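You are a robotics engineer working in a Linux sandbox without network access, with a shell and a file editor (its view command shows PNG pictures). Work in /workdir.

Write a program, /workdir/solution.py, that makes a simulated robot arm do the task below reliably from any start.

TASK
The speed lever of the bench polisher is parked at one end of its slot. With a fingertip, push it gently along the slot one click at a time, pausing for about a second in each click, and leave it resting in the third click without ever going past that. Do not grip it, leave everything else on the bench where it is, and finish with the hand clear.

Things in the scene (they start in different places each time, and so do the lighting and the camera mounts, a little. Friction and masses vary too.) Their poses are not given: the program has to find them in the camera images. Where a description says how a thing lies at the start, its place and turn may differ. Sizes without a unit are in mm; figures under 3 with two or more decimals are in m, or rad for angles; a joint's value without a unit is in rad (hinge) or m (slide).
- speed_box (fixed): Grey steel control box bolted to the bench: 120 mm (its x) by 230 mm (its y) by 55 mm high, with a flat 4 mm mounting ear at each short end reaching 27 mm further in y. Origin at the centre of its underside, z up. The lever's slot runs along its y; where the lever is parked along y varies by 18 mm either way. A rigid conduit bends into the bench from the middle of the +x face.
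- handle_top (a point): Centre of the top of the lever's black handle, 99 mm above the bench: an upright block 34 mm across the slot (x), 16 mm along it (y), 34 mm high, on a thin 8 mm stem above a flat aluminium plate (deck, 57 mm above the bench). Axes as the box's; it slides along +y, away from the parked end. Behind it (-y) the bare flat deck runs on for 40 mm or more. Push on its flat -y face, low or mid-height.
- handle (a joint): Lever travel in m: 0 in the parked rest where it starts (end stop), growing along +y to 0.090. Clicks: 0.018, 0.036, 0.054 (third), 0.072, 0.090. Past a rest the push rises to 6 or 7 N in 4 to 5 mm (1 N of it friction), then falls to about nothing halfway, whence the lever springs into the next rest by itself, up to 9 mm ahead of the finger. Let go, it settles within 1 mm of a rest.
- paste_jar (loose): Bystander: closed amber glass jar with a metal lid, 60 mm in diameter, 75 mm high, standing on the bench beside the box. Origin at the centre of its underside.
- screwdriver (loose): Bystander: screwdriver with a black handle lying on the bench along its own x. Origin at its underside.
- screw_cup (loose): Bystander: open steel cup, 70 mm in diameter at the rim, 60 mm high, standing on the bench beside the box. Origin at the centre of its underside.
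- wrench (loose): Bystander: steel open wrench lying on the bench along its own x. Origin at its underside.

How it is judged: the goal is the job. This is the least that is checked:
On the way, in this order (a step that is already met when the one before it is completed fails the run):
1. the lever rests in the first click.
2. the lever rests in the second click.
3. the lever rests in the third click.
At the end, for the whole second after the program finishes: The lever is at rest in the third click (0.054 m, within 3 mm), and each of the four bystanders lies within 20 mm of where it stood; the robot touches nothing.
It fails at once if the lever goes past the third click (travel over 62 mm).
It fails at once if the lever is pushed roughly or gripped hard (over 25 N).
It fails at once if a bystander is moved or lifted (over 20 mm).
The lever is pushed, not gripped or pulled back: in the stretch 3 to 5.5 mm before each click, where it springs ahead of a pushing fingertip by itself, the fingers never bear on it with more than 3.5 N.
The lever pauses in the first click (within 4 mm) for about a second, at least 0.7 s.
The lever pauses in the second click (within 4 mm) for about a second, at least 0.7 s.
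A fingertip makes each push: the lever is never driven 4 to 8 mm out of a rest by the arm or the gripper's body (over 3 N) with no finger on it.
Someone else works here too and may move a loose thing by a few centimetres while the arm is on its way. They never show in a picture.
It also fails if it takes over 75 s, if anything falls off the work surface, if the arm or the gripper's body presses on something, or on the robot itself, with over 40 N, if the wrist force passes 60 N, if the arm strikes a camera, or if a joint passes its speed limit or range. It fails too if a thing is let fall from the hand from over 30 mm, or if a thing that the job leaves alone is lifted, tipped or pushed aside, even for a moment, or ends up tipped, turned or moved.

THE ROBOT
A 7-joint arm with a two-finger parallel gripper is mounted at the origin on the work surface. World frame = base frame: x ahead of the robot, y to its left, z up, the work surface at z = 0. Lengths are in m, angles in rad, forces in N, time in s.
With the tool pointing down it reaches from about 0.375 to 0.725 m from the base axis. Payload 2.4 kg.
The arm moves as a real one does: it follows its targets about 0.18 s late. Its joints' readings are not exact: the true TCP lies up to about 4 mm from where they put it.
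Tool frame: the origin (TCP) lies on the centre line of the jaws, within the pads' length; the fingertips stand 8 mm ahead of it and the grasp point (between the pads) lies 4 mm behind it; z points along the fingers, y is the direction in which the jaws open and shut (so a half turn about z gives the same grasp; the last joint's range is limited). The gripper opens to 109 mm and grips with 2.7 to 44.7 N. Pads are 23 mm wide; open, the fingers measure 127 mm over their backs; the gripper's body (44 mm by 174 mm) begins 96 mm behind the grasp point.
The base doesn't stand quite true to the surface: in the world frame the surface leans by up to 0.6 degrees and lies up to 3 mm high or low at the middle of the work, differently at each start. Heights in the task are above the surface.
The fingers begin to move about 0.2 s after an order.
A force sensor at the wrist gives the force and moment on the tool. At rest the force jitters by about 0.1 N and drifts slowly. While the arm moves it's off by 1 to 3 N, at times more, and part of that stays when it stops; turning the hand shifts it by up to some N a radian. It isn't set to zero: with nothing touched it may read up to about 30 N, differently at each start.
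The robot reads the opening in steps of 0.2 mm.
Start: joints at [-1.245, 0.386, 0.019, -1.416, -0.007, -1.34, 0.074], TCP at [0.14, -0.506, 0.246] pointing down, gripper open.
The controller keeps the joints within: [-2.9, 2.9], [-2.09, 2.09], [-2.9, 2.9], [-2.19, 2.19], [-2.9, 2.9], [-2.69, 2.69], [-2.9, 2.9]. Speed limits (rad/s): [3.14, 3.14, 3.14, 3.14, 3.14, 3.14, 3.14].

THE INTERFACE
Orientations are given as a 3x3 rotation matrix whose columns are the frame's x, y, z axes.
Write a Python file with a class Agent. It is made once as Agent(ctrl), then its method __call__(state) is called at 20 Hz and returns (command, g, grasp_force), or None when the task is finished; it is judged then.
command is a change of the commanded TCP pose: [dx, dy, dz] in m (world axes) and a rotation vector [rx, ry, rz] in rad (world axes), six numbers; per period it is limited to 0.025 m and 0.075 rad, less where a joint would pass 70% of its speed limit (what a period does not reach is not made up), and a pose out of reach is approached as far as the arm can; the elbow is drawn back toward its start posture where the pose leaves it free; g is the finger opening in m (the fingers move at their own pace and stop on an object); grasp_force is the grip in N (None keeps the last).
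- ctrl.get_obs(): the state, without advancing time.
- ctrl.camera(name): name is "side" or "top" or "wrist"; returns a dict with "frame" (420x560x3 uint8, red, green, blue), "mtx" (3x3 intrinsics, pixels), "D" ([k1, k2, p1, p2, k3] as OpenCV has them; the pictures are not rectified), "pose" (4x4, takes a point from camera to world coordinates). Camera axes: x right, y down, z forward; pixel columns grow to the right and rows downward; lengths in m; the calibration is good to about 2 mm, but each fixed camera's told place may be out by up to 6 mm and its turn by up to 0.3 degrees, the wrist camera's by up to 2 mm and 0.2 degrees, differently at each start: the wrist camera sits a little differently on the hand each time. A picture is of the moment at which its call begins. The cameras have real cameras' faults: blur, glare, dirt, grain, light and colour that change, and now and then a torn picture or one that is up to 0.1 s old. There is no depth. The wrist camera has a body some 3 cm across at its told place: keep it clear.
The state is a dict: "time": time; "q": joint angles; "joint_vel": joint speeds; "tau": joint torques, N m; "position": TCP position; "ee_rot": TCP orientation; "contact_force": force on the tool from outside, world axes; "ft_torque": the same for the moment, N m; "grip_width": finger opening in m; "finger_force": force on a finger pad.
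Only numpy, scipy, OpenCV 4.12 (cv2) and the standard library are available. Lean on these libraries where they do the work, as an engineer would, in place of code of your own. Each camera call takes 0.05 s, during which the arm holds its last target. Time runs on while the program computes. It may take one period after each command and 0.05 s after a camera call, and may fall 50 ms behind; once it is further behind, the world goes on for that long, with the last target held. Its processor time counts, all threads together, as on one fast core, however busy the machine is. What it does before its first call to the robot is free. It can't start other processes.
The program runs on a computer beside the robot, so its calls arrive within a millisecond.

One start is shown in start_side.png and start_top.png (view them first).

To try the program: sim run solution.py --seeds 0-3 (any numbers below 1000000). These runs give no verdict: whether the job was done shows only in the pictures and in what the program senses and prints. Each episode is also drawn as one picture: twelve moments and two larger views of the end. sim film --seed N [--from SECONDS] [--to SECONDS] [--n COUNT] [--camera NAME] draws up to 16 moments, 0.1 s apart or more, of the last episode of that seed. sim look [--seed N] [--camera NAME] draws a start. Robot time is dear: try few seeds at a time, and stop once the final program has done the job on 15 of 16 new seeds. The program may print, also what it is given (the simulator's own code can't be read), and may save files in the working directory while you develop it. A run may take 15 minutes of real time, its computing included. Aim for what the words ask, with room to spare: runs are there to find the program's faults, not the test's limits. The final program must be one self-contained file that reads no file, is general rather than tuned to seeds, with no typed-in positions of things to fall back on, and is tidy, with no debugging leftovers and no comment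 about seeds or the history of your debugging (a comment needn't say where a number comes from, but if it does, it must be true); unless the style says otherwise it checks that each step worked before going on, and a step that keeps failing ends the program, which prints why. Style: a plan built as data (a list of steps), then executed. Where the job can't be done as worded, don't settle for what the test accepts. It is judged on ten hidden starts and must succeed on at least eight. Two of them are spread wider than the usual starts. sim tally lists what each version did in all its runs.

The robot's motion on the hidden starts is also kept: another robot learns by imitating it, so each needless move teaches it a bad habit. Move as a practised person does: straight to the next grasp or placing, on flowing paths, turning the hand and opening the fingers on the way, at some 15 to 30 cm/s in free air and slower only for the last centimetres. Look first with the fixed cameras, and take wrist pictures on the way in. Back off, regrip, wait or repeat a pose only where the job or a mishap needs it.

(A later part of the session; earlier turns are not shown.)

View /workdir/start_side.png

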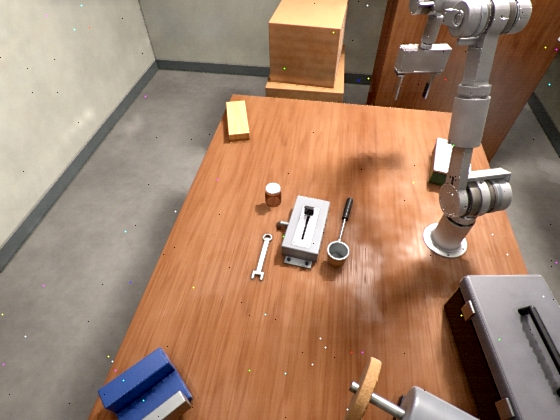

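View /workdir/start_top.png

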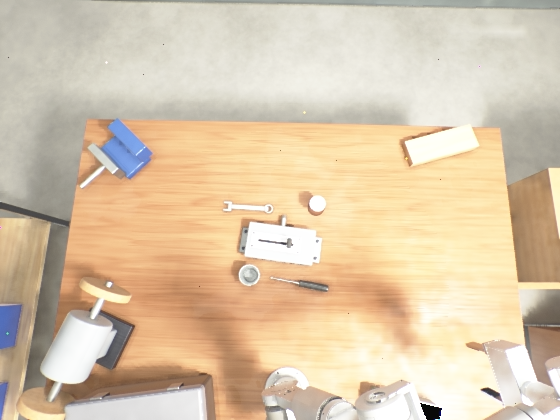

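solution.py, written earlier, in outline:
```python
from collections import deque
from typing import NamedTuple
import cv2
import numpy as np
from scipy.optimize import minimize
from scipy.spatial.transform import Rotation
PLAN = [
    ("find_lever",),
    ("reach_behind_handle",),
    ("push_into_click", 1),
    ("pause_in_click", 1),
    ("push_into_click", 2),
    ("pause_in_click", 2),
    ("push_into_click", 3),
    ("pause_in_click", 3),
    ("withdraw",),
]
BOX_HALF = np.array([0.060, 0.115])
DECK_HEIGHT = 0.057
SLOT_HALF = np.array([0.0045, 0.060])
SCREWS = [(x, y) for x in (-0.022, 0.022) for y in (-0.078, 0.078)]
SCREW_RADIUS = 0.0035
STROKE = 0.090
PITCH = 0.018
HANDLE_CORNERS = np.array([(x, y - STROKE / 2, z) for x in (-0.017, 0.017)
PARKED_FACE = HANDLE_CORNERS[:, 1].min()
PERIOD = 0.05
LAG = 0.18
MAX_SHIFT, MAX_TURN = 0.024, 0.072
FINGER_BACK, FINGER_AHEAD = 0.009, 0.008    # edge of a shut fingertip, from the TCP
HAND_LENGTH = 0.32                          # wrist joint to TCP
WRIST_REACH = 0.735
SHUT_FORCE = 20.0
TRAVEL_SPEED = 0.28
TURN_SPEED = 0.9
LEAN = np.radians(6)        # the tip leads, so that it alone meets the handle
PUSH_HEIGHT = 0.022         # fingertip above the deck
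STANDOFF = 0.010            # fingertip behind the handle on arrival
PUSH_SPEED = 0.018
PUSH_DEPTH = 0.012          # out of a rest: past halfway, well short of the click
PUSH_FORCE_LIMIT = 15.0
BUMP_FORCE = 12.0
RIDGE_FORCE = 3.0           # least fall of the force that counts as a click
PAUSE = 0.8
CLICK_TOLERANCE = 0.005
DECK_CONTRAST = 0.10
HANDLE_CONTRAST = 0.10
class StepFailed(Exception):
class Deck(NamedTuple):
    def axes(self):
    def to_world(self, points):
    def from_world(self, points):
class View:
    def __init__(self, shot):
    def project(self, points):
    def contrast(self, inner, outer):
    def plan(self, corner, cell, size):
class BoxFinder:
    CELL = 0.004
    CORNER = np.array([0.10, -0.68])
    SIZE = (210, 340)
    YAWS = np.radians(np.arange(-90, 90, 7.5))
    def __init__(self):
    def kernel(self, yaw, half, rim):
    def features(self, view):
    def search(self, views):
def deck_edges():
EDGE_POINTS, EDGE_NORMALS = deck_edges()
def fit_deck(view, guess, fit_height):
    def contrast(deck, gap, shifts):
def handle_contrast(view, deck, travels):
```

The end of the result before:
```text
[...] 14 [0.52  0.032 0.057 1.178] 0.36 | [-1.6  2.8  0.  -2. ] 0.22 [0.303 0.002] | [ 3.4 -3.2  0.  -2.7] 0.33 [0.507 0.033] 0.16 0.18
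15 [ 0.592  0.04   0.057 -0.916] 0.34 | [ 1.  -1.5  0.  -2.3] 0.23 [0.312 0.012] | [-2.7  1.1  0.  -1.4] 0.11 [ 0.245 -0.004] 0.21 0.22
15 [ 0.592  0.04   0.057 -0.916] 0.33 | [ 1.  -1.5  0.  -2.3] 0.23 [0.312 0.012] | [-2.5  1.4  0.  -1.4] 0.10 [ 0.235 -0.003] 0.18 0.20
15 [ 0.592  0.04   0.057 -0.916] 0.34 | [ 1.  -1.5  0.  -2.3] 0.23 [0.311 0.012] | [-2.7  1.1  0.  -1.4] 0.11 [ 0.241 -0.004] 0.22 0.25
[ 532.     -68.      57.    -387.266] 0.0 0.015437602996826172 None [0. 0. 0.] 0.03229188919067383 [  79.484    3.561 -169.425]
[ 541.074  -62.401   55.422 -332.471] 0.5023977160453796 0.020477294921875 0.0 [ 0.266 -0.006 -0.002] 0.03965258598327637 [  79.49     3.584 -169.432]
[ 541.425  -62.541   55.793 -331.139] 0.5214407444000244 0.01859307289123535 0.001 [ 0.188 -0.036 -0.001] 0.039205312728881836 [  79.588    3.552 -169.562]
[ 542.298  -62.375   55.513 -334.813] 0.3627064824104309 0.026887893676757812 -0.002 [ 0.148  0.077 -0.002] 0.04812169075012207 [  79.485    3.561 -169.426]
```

```bash
cd /workdir; cp solution.py head.py; cat > tail.py <<'E'


# ---------------------------------------------------------------- motion

def progress(t, duration, ramp_up, ramp_down):
    """Share of a move done at time t: constant speed between two smooth ramps."""
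    def covered(t, ramp):
        u = np.clip(t / ramp, 0, 1)
        return ramp * (u ** 3 - u ** 4 / 2) + max(t - ramp, 0)

    return ((covered(t, ramp_up) - covered(t - duration + ramp_down, ramp_down))
            / (duration - (ramp_up + ramp_down) / 2))


def wrap(angle):
    return (angle + np.pi) % (2 * np.pi) - np.pi


def polar(point):
    return np.array([np.hypot(point[0], point[1]), np.arctan2(point[1], point[0])])


def limited(vector, length):
    return vector * min(1.0, length / max(np.linalg.norm(vector), 1e-9))


def pushing_pose(deck, half_turn):
    """TCP pose just behind the parked handle, with the back of a finger facing it."""
    position = deck.to_world((0, PARKED_FACE - STANDOFF - FINGER_BACK, PUSH_HEIGHT + FINGER_AHEAD))
    rotation = Rotation.from_euler("ZXZX", [deck.yaw, LEAN, np.pi * half_turn, np.pi])
    # Far from the base the hand also points outward, which keeps the elbow bent.
    radius, bearing = polar(position - rotation.apply((0, 0, HAND_LENGTH)))
    outward = max(radius - WRIST_REACH, 0) / HAND_LENGTH
    return position, Rotation.from_rotvec(outward * np.array([np.sin(bearing), -np.cos(bearing), 0])) * rotation


class Agent:
    """Runs PLAN. Each step is a generator that yields one command a period."""

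    def __init__(self, ctrl):
        self.finder = BoxFinder()
        self.ctrl = ctrl
        self.state = ctrl.get_obs()
        self.target = self.state["position"].copy()
        self.target_rotation = Rotation.from_matrix(self.state["ee_rot"])
        self.sent = deque([(self.time, *self.target)], maxlen=10)
        self.deck = None
        self.parked_at = PARKED_FACE - FINGER_BACK      # self.along when touching the parked handle
        self.felt_click = False
        self.commands = self.execute(PLAN)

    def __call__(self, state):
        self.state = state
        return next(self.commands, None)

    def execute(self, plan):
        for name, *arguments in plan:
            try:
                yield from getattr(self, name)(*arguments)
            except StepFailed as reason:
                print(f"Stopped at {name}: {reason}")
                if self.deck is not None and name != "withdraw":
                    yield from self.lift_clear()
                return
        print("Done: the lever rests in the third click and the hand is clear.")

    @property
    def time(self):
        return self.state["time"]

    @property
    def along(self):
        """The TCP's place along the slot."""
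        return self.deck.from_world(self.state["position"])[1]

    @property
    def resistance(self):
        """Force against the push, with the sensor's offset still in it."""
        return -self.state["contact_force"] @ self.deck.axes[:, 1]

    @property
    def clearance(self):
        """Height of the fingertips over the handle's top."""
        return self.state["position"][2] - FINGER_AHEAD - self.deck.z - HANDLE_CORNERS[:, 2].max()

    def look(self, camera):
        view = View(self.ctrl.camera(camera))
        self.state = self.ctrl.get_obs()
        return view

    def tracking_error(self):
        """Where the TCP is less where it was sent, allowing for the arm's lag."""
        times, *path = np.array(self.sent).T
        return self.state["position"] - [np.interp(self.time - LAG, times, axis) for axis in path]

    def command(self, position, rotation=None):
        """One period's command toward a pose, with the fingers shut."""
        shift = limited(position - self.target, MAX_SHIFT)
        turn = np.zeros(3)
        if rotation is not None:
            turn = limited((rotation * self.target_rotation.inv()).as_rotvec(), MAX_TURN)
        self.target = self.target + shift
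        self.target_rotation = Rotation.from_rotvec(turn) * self.target_rotation
        self.sent.append((self.time, *self.target))
        return np.concatenate([shift, turn]), 0.0, SHUT_FORCE

    # ------------------------------------------------------------ steps

    def find_lever(self):
        """Find the slot with the fixed cameras, and the end where the handle is parked."""
        for _ in range(5):
            views = [self.look("top"), self.look("side")]
            guess = self.finder.search(views)
            decks, contrasts = zip(*(fit_deck(view, guess, fit_height=False) for view in views))
            near, far = sum(handle_contrast(view, deck, (0, STROKE)) for view, deck in zip(views, decks))
            if max(contrasts) > DECK_CONTRAST and abs(near - far) > HANDLE_CONTRAST:
                deck = Deck(*np.average(decks, axis=0, weights=np.clip(contrasts, 0, None)))
                self.deck = deck._replace(yaw=deck.yaw + np.pi * (far > near))
                return
            yield self.command(self.target)
        raise StepFailed("the fixed cameras do not show the slot and its handle")

    def reach_behind_handle(self):
        """Swing round the base and down behind the handle, steering by wrist pictures."""
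        start, start_rotation = self.target, self.target_rotation
        sweep = polar(self.deck) - polar(start)
        # Of the two ways to hold the hand, take the one that turns the last joint less.
        carried_yaw = polar(start_rotation.apply((1, 0, 0)))[1] + sweep[1]
        half_turn = abs(wrap(self.deck.yaw - carried_yaw)) > np.pi / 2
        spin = wrap(self.deck.yaw + np.pi * half_turn - carried_yaw)
        goal, _ = pushing_pose(self.deck, half_turn)
        swing_time = 0.9 + max(np.linalg.norm((goal - start)[:2]) / TRAVEL_SPEED, abs(spin) / TURN_SPEED, 1.2)
        total_time, sink_time = swing_time + 0.9, 2.6
        picture_times = list(swing_time + np.array([-0.7, -0.4, -0.1]))

        sightings, aim, error = [], np.array(self.deck), np.zeros(3)
        unloaded = self.state["contact_force"]
        began = self.time
        while self.time - began < total_time:
            if picture_times and self.time - began >= picture_times[0]:
                picture_times.pop(0)
                self.sight_deck(sightings)
                if not picture_times:
                    interrupted = self.time
                    yield from self.confirm_deck(sightings)
                    began += self.time - interrupted
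            if np.linalg.norm(self.state["contact_force"] - unloaded) > BUMP_FORCE:
                raise StepFailed("the hand met something on its way")
            t = self.time - began + PERIOD
            if t < swing_time:
                unloaded = unloaded + 0.1 * (self.state["contact_force"] - unloaded)
            if t > swing_time - 0.3:
                error += 0.2 * (self.tracking_error() - error)
            aim += 0.25 * (np.array(self.deck) - aim)

            goal, goal_rotation = pushing_pose(Deck(*aim), half_turn)
            sweep = polar(goal) - polar(start)
            swung = progress(t, swing_time, 0.6, 1.2)
            sunk = progress(t - total_time + sink_time, sink_time, 0.9, 1.2)
            radius, bearing = polar(start) + swung * sweep
            position = (radius * np.cos(bearing), radius * np.sin(bearing), start[2] + sunk * (goal - start)[2])
            own_turn = Rotation.from_euler("z", -sweep[1]) * goal_rotation * start_rotation.inv()
            rotation = Rotation.from_euler("z", swung * sweep[1]) * Rotation.from_rotvec(swung * own_turn.as_rotvec())
            yield self.command(position - error, rotation * start_rotation)

    def sight_deck(self, sightings):
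        """Take a wrist picture and, if it shows the deck, improve the deck's pose."""
        deck, contrast = fit_deck(self.look("wrist"), self.deck, fit_height=True)
        if contrast > DECK_CONTRAST and abs(deck.z - DECK_HEIGHT) < 0.015:
            sightings.append(deck)
            self.deck = Deck(*np.median(sightings[-3:], axis=0))

    def confirm_deck(self, sightings):
        """Go on only once the latest wrist sighting agrees with an earlier one."""
        for _ in range(8):
            for earlier in reversed(sightings[:-1]):
                if np.all(np.abs(np.subtract(earlier, sightings[-1])) < (0.003, 0.003, 0.005, 0.03)):
                    self.deck = Deck(*np.mean([earlier, sightings[-1]], axis=0))
                    return
            yield self.command(self.target)
            self.sight_deck(sightings)
        raise StepFailed("the wrist camera does not confirm where the slot is")

    def push_into_click(self, click):
        """Push the handle over the next ridge and stop while it springs ahead."""
        forward = self.deck.axes[:, 1]
        unloaded = self.resistance
        peak, speed = 0.0, 0.0
        deadline = self.time + 5.0
        while True:
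            force = self.resistance - unloaded
            peak = max(peak, force)
            if force > PUSH_FORCE_LIMIT or self.time > deadline:
                raise StepFailed(f"the lever does not give way toward click {click} ({force:.1f} N)")
            stop = self.parked_at + (click - 1) * PITCH + PUSH_DEPTH
            if self.along > stop - 0.0007:
                self.felt_click = peak - force > RIDGE_FORCE
                return
            left = stop - self.deck.from_world(self.target + self.tracking_error())[1]
            speed = np.clip(left / 0.15, 0, min(speed + PUSH_SPEED / 3, PUSH_SPEED))
            yield self.command(self.target + speed * PERIOD * forward)

    def pause_in_click(self, click):
        until = self.time + PAUSE
        for _ in range(4):
            yield self.command(self.target)
        print(click, self.felt_click, measure_travel(self.look("wrist"), self.deck))
        while self.time < until:
            yield self.command(self.target)

    def lift_clear(self):
        start, began, duration = self.target, self.time, 1.0
        move = self.deck.axes @ (0, -0.008, max(0.06 - self.clearance, 0))
        while self.time - began < duration + LAG:
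            yield self.command(start + move * progress(self.time - began + PERIOD, duration, 0.5, 0.5))

    def withdraw(self):
        yield from self.lift_clear()
        if self.clearance < 0.03:
            raise StepFailed("the hand did not rise clear of the handle")
E
cat > dbg_tail.py <<'E'

import pickle
_A=Agent
class _C:
    def __init__(s,c): s.c=c; s.pics=[]
    def get_obs(s): return s.c.get_obs()
    def camera(s,n):
        t=s.c.get_obs()['time']; p=s.c.camera(n); s.pics.append((t,n,p)); return p
class Agent(_A):
    def __init__(s,c): super().__init__(_C(c)); s.log=[]
    def sight_deck(s,l):
        if not l: print('fixed',np.round(np.array(s.deck)*1e3,1))
        super().sight_deck(l); print('  t %.2f'%s.time,len(l),np.round(np.array(l[-1:])*1e3,1))
    def __call__(s,st):
        r=super().__call__(st)
        g=s.commands.gi_yieldfrom
        s.log.append((st,s.target.copy(),g.__name__ if g else '',s.time))
        if r is None:
            k='%d'%(int(s.ctrl.pics[0][2]['pose'][:3,3].sum()*1e7)%100000)
            pickle.dump(dict(log=s.log,pics=s.ctrl.pics,deck=tuple(s.deck or ()),parked=s.parked_at),open(f'data/r{k}.pkl','wb')); print('KEY',k)
        return r
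E
cat > run.sh <<'E'
cat head.py tail.py > solution.py; cat solution.py dbg_tail.py > dbg.py
sim run dbg.py --seeds $1 | tee last.txt
awk '/^seed [0-9]+:/{s=$2+0} /KEY/{system("mv data/r"$2".pkl data/run"s".pkl")}' last.txt
E
cat > show.py <<'E'
import sys,pickle
from solution import *
np.set_printoptions(precision=1,suppress=True,linewidth=200,floatmode='fixed')
d=pickle.load(open(f'data/run{sys.argv[1]}.pkl','rb')); D=Deck(*d['deck']); f0=d['log'][0][0]['contact_force']
for st,tg,n,t in d['log']:
    if float(sys.argv[2])<=st['time']<=float(sys.argv[3]): print('%.2f'%st['time'],n[:5],(D.from_world(st['position'])+(0,.062,0))*1e3,(D.from_world(tg)+(0,.062,0))*1e3,(st['contact_force']-f0)@D.axes,'%.1f %.1f'%(st['finger_force'],st['grip_width']*1e3))
E
bash run.sh 3; python3 show.py 3 2.5 9
```

```text
seed 3: stopped at 0.10 s: the program stopped with an error, or used up its computing time (0.1 s)
  peaks (forces smoothed over 0.04 s; joint_speed as a share of its limit): {'wrist_N': 0.16, 'joint_speed': 0.0}
  printed:
    Traceback (most recent call last):
      File "/workdir/dbg.py", line 467, in __call__
        r=super().__call__(st)
      File "/workdir/dbg.py", line 286, in __call__
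        return next(self.commands, None)
      File "/workdir/dbg.py", line 291, in execute
        yield from getattr(self, name)(*arguments)
      File "/workdir/dbg.py", line 363, in reach_behind_handle
        goal, _ = pushing_pose(self.deck, half_turn)
                  ~~~~~~~~~~~~^^^^^^^^^^^^^^^^^^^^^^
      File "/workdir/dbg.py", line 262, in pushing_pose
        rotation = Rotation.from_euler("ZXZX", [deck.yaw, LEAN, np.pi * half_turn, np.pi])
      File "scipy/spatial/transform/_rotation.pyx", line 1413, in scipy.spatial.transform._rotation.Rotation.from_euler
    ValueError: Expected axis specification to be a non-empty string of upto 3 characters, got ZXZX
1 run
Traceback (most recent call last):
  File "/workdir/show.py", line 4, in <module>
    d=pickle.load(open(f'data/run{sys.argv[1]}.pkl','rb')); D=Deck(*d['deck']); f0=d['log'][0][0]['contact_force']
                  ~~~~^^^^^^^^^^^^^^^^^^^^^^^^^^^^^^^^^^^
FileNotFoundError: [Errno 2] No such file or directory: 'data/run3.pkl'
```

```bash
cd /workdir; python3 - <<'E'
s=open('tail.py').read()
s=s.replace('''Rotation.from_euler("ZXZX", [deck.yaw, LEAN, np.pi * half_turn, np.pi])''','''Rotation.from_euler("ZXZ", [deck.yaw, np.pi + LEAN, np.pi * half_turn])''')
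open('tail.py','w').write(s)
E
bash run.sh 3; python3 show.py 3 2.5 9
```

```text
seed 3: ran (12.4 s, 0.1 s of it while the program computed)
  peaks (forces smoothed over 0.04 s; joint_speed as a share of its limit): {'wrist_N': 7.21, 'joint_speed': 0.22}
  printed:
    fixed [ 541.1  -67.9   57.  -353.4]
      t 2.25 1 [[ 540.4  -54.6   46.2 -332.8]]
      t 2.55 2 [[ 540.3  -60.6   52.5 -333.5]]
      t 2.85 3 [[ 540.9  -62.4   55.4 -331.4]]
    1 True 0.008
    2 True 0.025
    3 True 0.061000000000000006
    Done: the lever rests in the third click and the hand is clear.
    KEY 8541
seed 3 drawn, picture: /workdir/pics/film_19_3.png
1 run
2.50 reach [ -1.8 -44.2 121.8] [-1.0 -7.8 84.0] [-0.3 -1.1 -0.5] 0.0 0.4
2.60 reach [ -2.8 -27.7 110.3] [-0.8 -4.8 77.1] [-0.3  0.1 -1.8] 0.0 0.4
2.65 reach [ -2.7 -19.1 105.2] [-0.6 -3.4 70.4] [ 0.3  1.3 -0.9] 0.0 0.4
2.70 reach [ -1.5 -13.5  98.7] [-0.8 -2.9 64.2] [ 0.3  0.6 -1.6] 0.0 0.4
2.75 reach [-1.8 -9.6 91.8] [-0.8 -2.8 58.5] [ 0.2  0.2 -0.3] 0.0 0.4
2.80 reach [-2.6 -6.4 84.8] [-0.0 -4.1 49.7] [-0.0 -0.5 -0.9] 0.0 0.4
2.90 reach [-3.3 -3.0 72.2] [ 0.6 -5.4 45.8] [-0.8  0.1 -1.7] 0.0 0.4
2.95 reach [-3.1 -2.8 67.3] [ 1.0 -6.5 42.0] [-0.8 -0.1 -0.7] 0.0 0.4
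3.00 reach [-2.7 -3.5 61.9] [ 1.3 -7.3 38.7] [-0.7 -0.2 -0.8] 0.0 0.4
3.05 reach [-2.4 -4.8 56.7] [ 1.6 -7.8 35.9] [-0.6 -0.6 -0.5] 0.0 0.4
3.10 reach [-2.0 -6.4 51.9] [ 1.8 -8.2 33.5] [-1.4 -1.0 -0.8] 0.0 0.4
3.15 reach [-1.7 -7.7 47.7] [ 2.0 -8.4 31.4] [-0.9 -0.1 -0.5] 0.0 0.4
3.20 reach [-1.3 -8.8 44.0] [ 2.2 -8.5 29.7] [-0.3 -0.3 -0.6] 0.0 0.4
3.25 reach [-1.0 -9.7 40.8] [ 2.3 -8.5 28.2] [-0.1 -0.6 -0.9] 0.0 0.4
3.30 reach [ -0.8 -10.3  38.1] [ 2.4 -8.4 27.1] [-0.1 -0.4 -0.7] 0.0 0.4
3.35 reach [ -0.5 -10.7  35.8] [ 2.5 -8.3 26.3] [-0.6 -0.5 -0.9] 0.0 0.4
3.40 reach [ -0.3 -10.9  33.8] [ 2.5 -8.2 25.7] [-0.6 -0.6 -0.8] 0.0 0.4
3.45 reach [ -0.2 -10.9  32.2] [ 2.5 -8.0 25.3] [-0.8 -0.4 -0.5] 0.0 0.4
3.50 reach [ -0.1 -10.8  30.9] [ 2.5 -7.9 25.1] [-0.4 -0.4 -0.5] 0.0 0.4
3.55 reach [ -0.1 -10.7  29.8] [ 2.5 -7.9 25.1] [-0.8  0.1 -0.1] 0.0 0.4
3.60 reach [ -0.0 -10.5  29.1] [ 2.5 -7.8 25.2] [-0.8 -0.1 -0.4] 0.0 0.4
3.65 reach [ -0.1 -10.2  28.5] [ 2.5 -7.8 25.4] [-0.4 -0.5 -0.4] 0.0 0.4
3.70 reach [-0.3 -9.9 28.1] [ 2.6 -7.8 25.7] [-0.6 -0.2 -0.7] 0.0 0.4
3.75 reach [-0.5 -9.8 27.8] [ 2.7 -7.9 26.1] [-0.8  0.2 -0.5] 0.0 0.4
3.80 push_ [-0.8 -9.9 27.6] [ 2.7 -7.6 26.1] [-0.5  0.1 -0.5] 0.0 0.4
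3.85 push_ [ -1.1 -10.0  27.4] [ 2.7 -7.0 26.1] [-0.8 -0.3 -0.6] 0.0 0.4
3.90 push_ [ -1.1 -10.0  27.5] [ 2.7 -6.1 26.1] [-0.6 -0.1 -0.4] 0.0 0.4
3.95 push_ [ -0.9 -10.0  27.8] [ 2.7 -5.2 26.1] [-0.4  0.0 -0.5] 0.0 0.4
4.00 push_ [-0.6 -9.7 28.0] [ 2.7 -4.3 26.1] [-0.4 -0.1 -0.3] 0.0 0.4
4.05 push_ [-0.4 -9.2 28.2] [ 2.7 -3.4 26.1] [-0.7 -0.3 -0.3] 0.0 0.4
4.10 push_ [-0.3 -8.5 28.3] [ 2.7 -2.5 26.1] [-0.8 -0.2 -0.1] 0.0 0.4
4.15 push_ [-0.2 -7.7 28.4] [ 2.7 -1.6 26.1] [-0.3 -0.3 -0.6] 0.0 0.4
4.20 push_ [-0.1 -6.9 28.4] [ 2.7 -0.7 26.1] [ 0.1  0.1 -0.3] 0.0 0.4
4.25 push_ [-0.0 -6.0 28.5] [ 2.7  0.2 26.1] [-0.5 -0.1 -0.4] 0.0 0.4
4.30 push_ [ 0.0 -5.1 28.5] [ 2.7  1.1 26.1] [-0.3 -0.1 -0.1] 0.0 0.4
4.35 push_ [ 0.1 -4.2 28.5] [ 2.7  2.0 26.1] [-0.8 -0.7 -0.7] 0.0 0.4
4.40 push_ [ 0.1 -3.3 28.6] [ 2.7  2.9 26.1] [-0.5 -0.4 -0.1] 0.0 0.4
4.45 push_ [ 0.1 -2.5 28.6] [ 2.7  3.8 26.1] [-0.8 -0.5  0.0] 0.0 0.4
4.50 push_ [ 0.1 -1.6 28.6] [ 2.7  4.7 26.1] [-0.9 -0.4 -0.2] 0.0 0.4
4.55 push_ [ 0.2 -1.3 28.6] [ 2.7  5.6 26.1] [-0.7 -0.9 -0.0] 0.4 0.4
4.60 push_ [ 0.2 -1.2 28.6] [ 2.7  6.5 26.1] [-0.8 -1.3  0.3] 0.4 0.4
4.65 push_ [ 0.2 -1.3 28.6] [ 2.7  7.4 26.1] [-1.2 -0.8  0.3] 0.4 0.4
4.70 push_ [ 0.1 -1.3 28.6] [ 2.7  8.3 26.1] [-0.8 -0.0  0.2] 0.2 0.4
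4.75 push_ [ 0.2 -1.3 28.6] [ 2.7  9.2 26.1] [-0.9 -0.8 -0.4] 0.5 0.4
4.80 push_ [ 0.3 -1.1 28.6] [ 2.7 10.1 26.1] [-1.4 -1.9 -0.1] 1.2 0.4
4.85 push_ [ 0.3 -0.6 28.6] [ 2.7 11.0 26.1] [-1.4 -2.5 -0.1] 1.3 0.4
4.90 push_ [ 0.3  0.3 28.6] [ 2.7 11.9 26.1] [-1.6 -3.8  0.1] 1.9 0.4
4.95 push_ [ 0.3  1.0 28.6] [ 2.7 12.8 26.1] [-1.7 -5.3  0.2] 2.5 0.4
5.00 push_ [ 0.3  1.8 28.6] [ 2.7 13.7 26.1] [-1.3 -6.4 -0.3] 3.0 0.4
5.05 push_ [ 0.3  2.5 28.7] [ 2.7 14.6 26.1] [-0.8 -6.8  0.0] 3.3 0.4
5.10 push_ [ 0.3  3.0 28.7] [ 2.7 15.5 26.1] [-0.7 -7.4  0.5] 3.5 0.4
5.15 push_ [ 0.3  3.6 28.7] [ 2.7 16.4 26.1] [-0.9 -7.2  0.4] 3.5 0.4
5.20 push_ [ 0.3  4.5 28.7] [ 2.7 17.3 26.1] [-1.1 -7.2  0.2] 3.4 0.4
5.25 push_ [ 0.3  5.8 28.7] [ 2.7 18.2 26.1] [-0.7 -6.5  0.3] 2.9 0.4
5.30 push_ [ 0.3  8.4 28.7] [ 2.7 18.6 26.1] [-0.1 -3.0 -0.9] 1.0 0.4
5.35 pause [ 0.2 13.9 28.7] [ 2.7 18.6 26.1] [ 0.1  1.5 -0.4] 0.0 0.4
5.40 pause [ 0.4 18.2 28.6] [ 2.7 18.6 26.1] [-0.2  0.3  1.2] 1.6 0.4
5.45 pause [ 0.3 18.4 28.6] [ 2.7 18.6 26.1] [ 0.2 -1.2 -0.9] 1.1 0.4
5.50 pause [ 0.3 17.6 28.6] [ 2.7 18.6 26.1] [-0.4 -1.1 -1.1] 0.2 0.4
5.55 pause [ 0.1 16.7 28.6] [ 2.7 18.6 26.1] [ 0.2 -0.5 -0.8] 0.0 0.4
5.65 pause [ 0.3 17.2 28.6] [ 2.7 18.6 26.1] [-0.1 -1.3  0.2] 1.0 0.4
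5.70 pause [ 0.3 17.2 28.6] [ 2.7 18.6 26.1] [-0.7 -0.5  0.0] 0.4 0.4
5.75 pause [ 0.3 17.2 28.6] [ 2.7 18.6 26.1] [-0.2 -0.6  0.1] 0.4 0.4
5.80 pause [ 0.3 17.2 28.6] [ 2.7 18.6 26.1] [-0.1 -0.7 -0.2] 0.3 0.4
5.85 pause [ 0.3 17.2 28.6] [ 2.7 18.6 26.1] [-0.1 -0.5 -0.4] 0.3 0.4
5.90 pause [ 0.3 17.2 28.6] [ 2.7 18.6 26.1] [-0.4 -0.6 -0.3] 0.3 0.4
5.95 pause [ 0.3 17.2 28.6] [ 2.7 18.6 26.1] [ 0.0 -0.6 -0.4] 0.3 0.4
6.00 pause [ 0.3 17.2 28.6] [ 2.7 18.6 26.1] [-0.3 -0.7 -0.5] 0.3 0.4
6.05 pause [ 0.3 17.2 28.6] [ 2.7 18.6 26.1] [-0.1 -0.6 -0.3] 0.2 0.4
6.10 pause [ 0.3 17.2 28.6] [ 2.7 18.6 26.1] [-0.1 -0.4 -0.4] 0.2 0.4
6.15 push_ [ 0.3 17.1 28.6] [ 2.7 18.9 26.1] [-0.2 -0.1 -0.5] 0.1 0.4
6.20 push_ [ 0.3 17.1 28.6] [ 2.7 19.5 26.1] [-0.1 -0.2 -0.1] 0.1 0.4
6.25 push_ [ 0.3 17.0 28.6] [ 2.7 20.4 26.1] [-0.3 -0.3 -0.1] 0.0 0.4
6.30 push_ [ 0.3 17.1 28.6] [ 2.7 21.3 26.1] [-0.1 -0.3 -0.1] 0.1 0.4
6.35 push_ [ 0.3 17.1 28.6] [ 2.7 22.2 26.1] [-0.3 -0.2 -0.4] 0.3 0.4
6.40 push_ [ 0.3 17.1 28.7] [ 2.7 23.1 26.1] [-0.0 -0.5 -0.2] 0.3 0.4
6.45 push_ [ 0.3 17.1 28.7] [ 2.7 24.0 26.1] [-0.3 -0.8  0.2] 0.4 0.4
6.50 push_ [ 0.3 17.2 28.7] [ 2.7 24.9 26.1] [-0.5 -1.6  0.3] 0.9 0.4
6.55 push_ [ 0.3 17.2 28.7] [ 2.7 25.8 26.1] [-0.5 -1.3 -0.1] 0.7 0.4
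6.60 push_ [ 0.2 17.2 28.7] [ 2.7 26.7 26.1] [-0.5 -1.3  0.5] 0.8 0.4
6.65 push_ [ 0.2 17.4 28.7] [ 2.7 27.6 26.1] [-0.7 -2.5  0.5] 1.3 0.4
6.70 push_ [ 0.3 18.2 28.7] [ 2.7 28.5 26.1] [-0.9 -3.4  0.8] 1.9 0.4
6.75 push_ [ 0.3 18.8 28.7] [ 2.7 29.4 26.1] [-0.7 -4.4  1.0] 2.4 0.4
6.80 push_ [ 0.3 19.5 28.7] [ 2.7 30.3 26.1] [-0.9 -6.1  0.9] 2.9 0.4
6.85 push_ [ 0.3 20.1 28.7] [ 2.7 31.2 26.1] [-1.4 -6.5  0.8] 3.1 0.4
6.90 push_ [ 0.3 20.6 28.7] [ 2.7 32.1 26.1] [-1.1 -6.9  0.8] 3.3 0.4
6.95 push_ [ 0.3 21.1 28.7] [ 2.7 33.0 26.1] [-1.5 -7.0  0.9] 3.5 0.4
7.00 push_ [ 0.3 21.7 28.7] [ 2.7 33.9 26.1] [-0.9 -7.4  1.3] 3.5 0.4
7.05 push_ [ 0.3 22.5 28.7] [ 2.7 34.8 26.1] [-0.9 -7.1  1.4] 3.4 0.4
7.10 push_ [ 0.3 23.9 28.7] [ 2.7 35.7 26.1] [-0.7 -6.1  0.9] 2.8 0.4
7.15 push_ [ 0.3 26.6 28.7] [ 2.7 36.1 26.1] [ 0.6 -2.1 -1.2] 0.8 0.4
7.20 pause [-0.0 32.1 28.7] [ 2.7 36.1 26.1] [-0.3  0.4 -0.7] 0.0 0.4
7.25 pause [-0.1 36.1 28.5] [ 2.7 36.1 26.1] [-0.2  0.8  0.5] 2.8 0.4
7.30 pause [-0.1 36.6 28.5] [ 2.7 36.1 26.1] [-0.4 -1.7 -0.5] 1.0 0.4
7.35 pause [-0.1 35.4 28.5] [ 2.7 36.1 26.1] [-0.9 -1.2 -0.8] 0.4 0.4
7.40 pause [-0.2 34.9 28.5] [ 2.7 36.1 26.1] [-1.0 -0.5 -0.9] 0.1 0.4
7.50 pause [-0.1 35.0 28.5] [ 2.7 36.1 26.1] [-0.8 -1.3 -0.4] 0.6 0.4
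7.55 pause [-0.1 35.0 28.5] [ 2.7 36.1 26.1] [-0.8 -0.9 -0.9] 0.4 0.4
7.60 pause [-0.1 35.0 28.5] [ 2.7 36.1 26.1] [-0.7 -1.2 -0.5] 0.3 0.4
7.65 pause [-0.1 34.9 28.5] [ 2.7 36.1 26.1] [-0.6 -1.0 -0.7] 0.3 0.4
7.70 pause [-0.0 34.9 28.5] [ 2.7 36.1 26.1] [-0.6 -0.7 -0.6] 0.1 0.4
7.75 pause [ 0.1 34.9 28.6] [ 2.7 36.1 26.1] [-0.5 -0.3 -0.6] 0.0 0.4
7.80 pause [ 0.2 34.9 28.7] [ 2.7 36.1 26.1] [-0.4 -0.6 -0.6] 0.0 0.4
7.85 pause [ 0.2 34.9 28.7] [ 2.7 36.1 26.1] [-0.3 -0.3 -0.6] 0.0 0.4
7.90 pause [ 0.2 34.9 28.7] [ 2.7 36.1 26.1] [-0.6 -0.3 -0.4] 0.0 0.4
7.95 pause [ 0.2 34.9 28.7] [ 2.7 36.1 26.1] [-0.5 -0.4 -0.5] 0.1 0.4
8.00 push_ [ 0.2 34.9 28.7] [ 2.7 36.4 26.1] [-0.3 -0.3 -0.4] 0.1 0.4
8.05 push_ [ 0.2 34.9 28.7] [ 2.7 37.0 26.1] [-0.3 -0.3 -0.5] 0.0 0.4
8.10 push_ [ 0.2 34.9 28.7] [ 2.7 37.9 26.1] [-0.3 -0.2 -0.7] 0.0 0.4
8.15 push_ [ 0.2 34.9 28.6] [ 2.7 38.8 26.1] [-0.3 -0.3 -0.6] 0.0 0.4
8.20 push_ [ 0.2 34.9 28.6] [ 2.7 39.7 26.1] [-0.4 -0.4 -0.6] 0.1 0.4
8.25 push_ [ 0.2 35.0 28.6] [ 2.7 40.6 26.1] [-0.5 -0.5 -0.6] 0.2 0.4
8.30 push_ [ 0.2 34.9 28.6] [ 2.7 41.5 26.1] [-0.8 -0.6 -0.1] 0.2 0.4
8.35 push_ [ 0.3 35.0 28.6] [ 2.7 42.4 26.1] [-0.0 -1.0 -0.5] 0.2 0.4
8.40 push_ [ 0.3 35.0 28.6] [ 2.7 43.3 26.1] [-0.8 -1.5  0.1] 0.4 0.4
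8.45 push_ [ 0.3 35.3 28.6] [ 2.7 44.2 26.1] [-1.0 -2.1 -0.0] 0.9 0.4
8.50 push_ [ 0.3 35.4 28.6] [ 2.7 45.1 26.1] [-1.2 -2.3 -0.2] 1.0 0.4
8.55 push_ [ 0.3 35.4 28.6] [ 2.7 46.0 26.1] [-1.1 -2.1 -0.6] 0.8 0.4
8.60 push_ [ 0.3 35.8 28.7] [ 2.7 46.9 26.1] [-1.2 -3.4  0.2] 1.6 0.4
8.65 push_ [ 0.3 36.7 28.7] [ 2.7 47.8 26.1] [-1.3 -4.3  0.7] 2.2 0.4
8.70 push_ [ 0.3 37.4 28.7] [ 2.7 48.7 26.1] [-1.6 -5.6  0.7] 2.8 0.4
8.75 push_ [ 0.3 38.1 28.7] [ 2.7 49.6 26.1] [-1.7 -6.1  0.7] 3.1 0.4
8.80 push_ [ 0.3 38.6 28.7] [ 2.7 50.5 26.1] [-1.9 -6.6  1.0] 3.3 0.4
8.85 push_ [ 0.4 39.1 28.7] [ 2.7 51.4 26.1] [-1.7 -7.1  1.0] 3.5 0.4
8.90 push_ [ 0.4 39.8 28.7] [ 2.7 52.3 26.1] [-1.6 -7.3  0.9] 3.5 0.4
8.95 push_ [ 0.4 40.6 28.7] [ 2.7 53.2 26.1] [-1.6 -7.0  1.3] 3.4 0.4
9.00 push_ [ 0.4 42.0 28.7] [ 2.7 54.1 26.1] [-0.7 -6.1  0.7] 2.8 0.4
```

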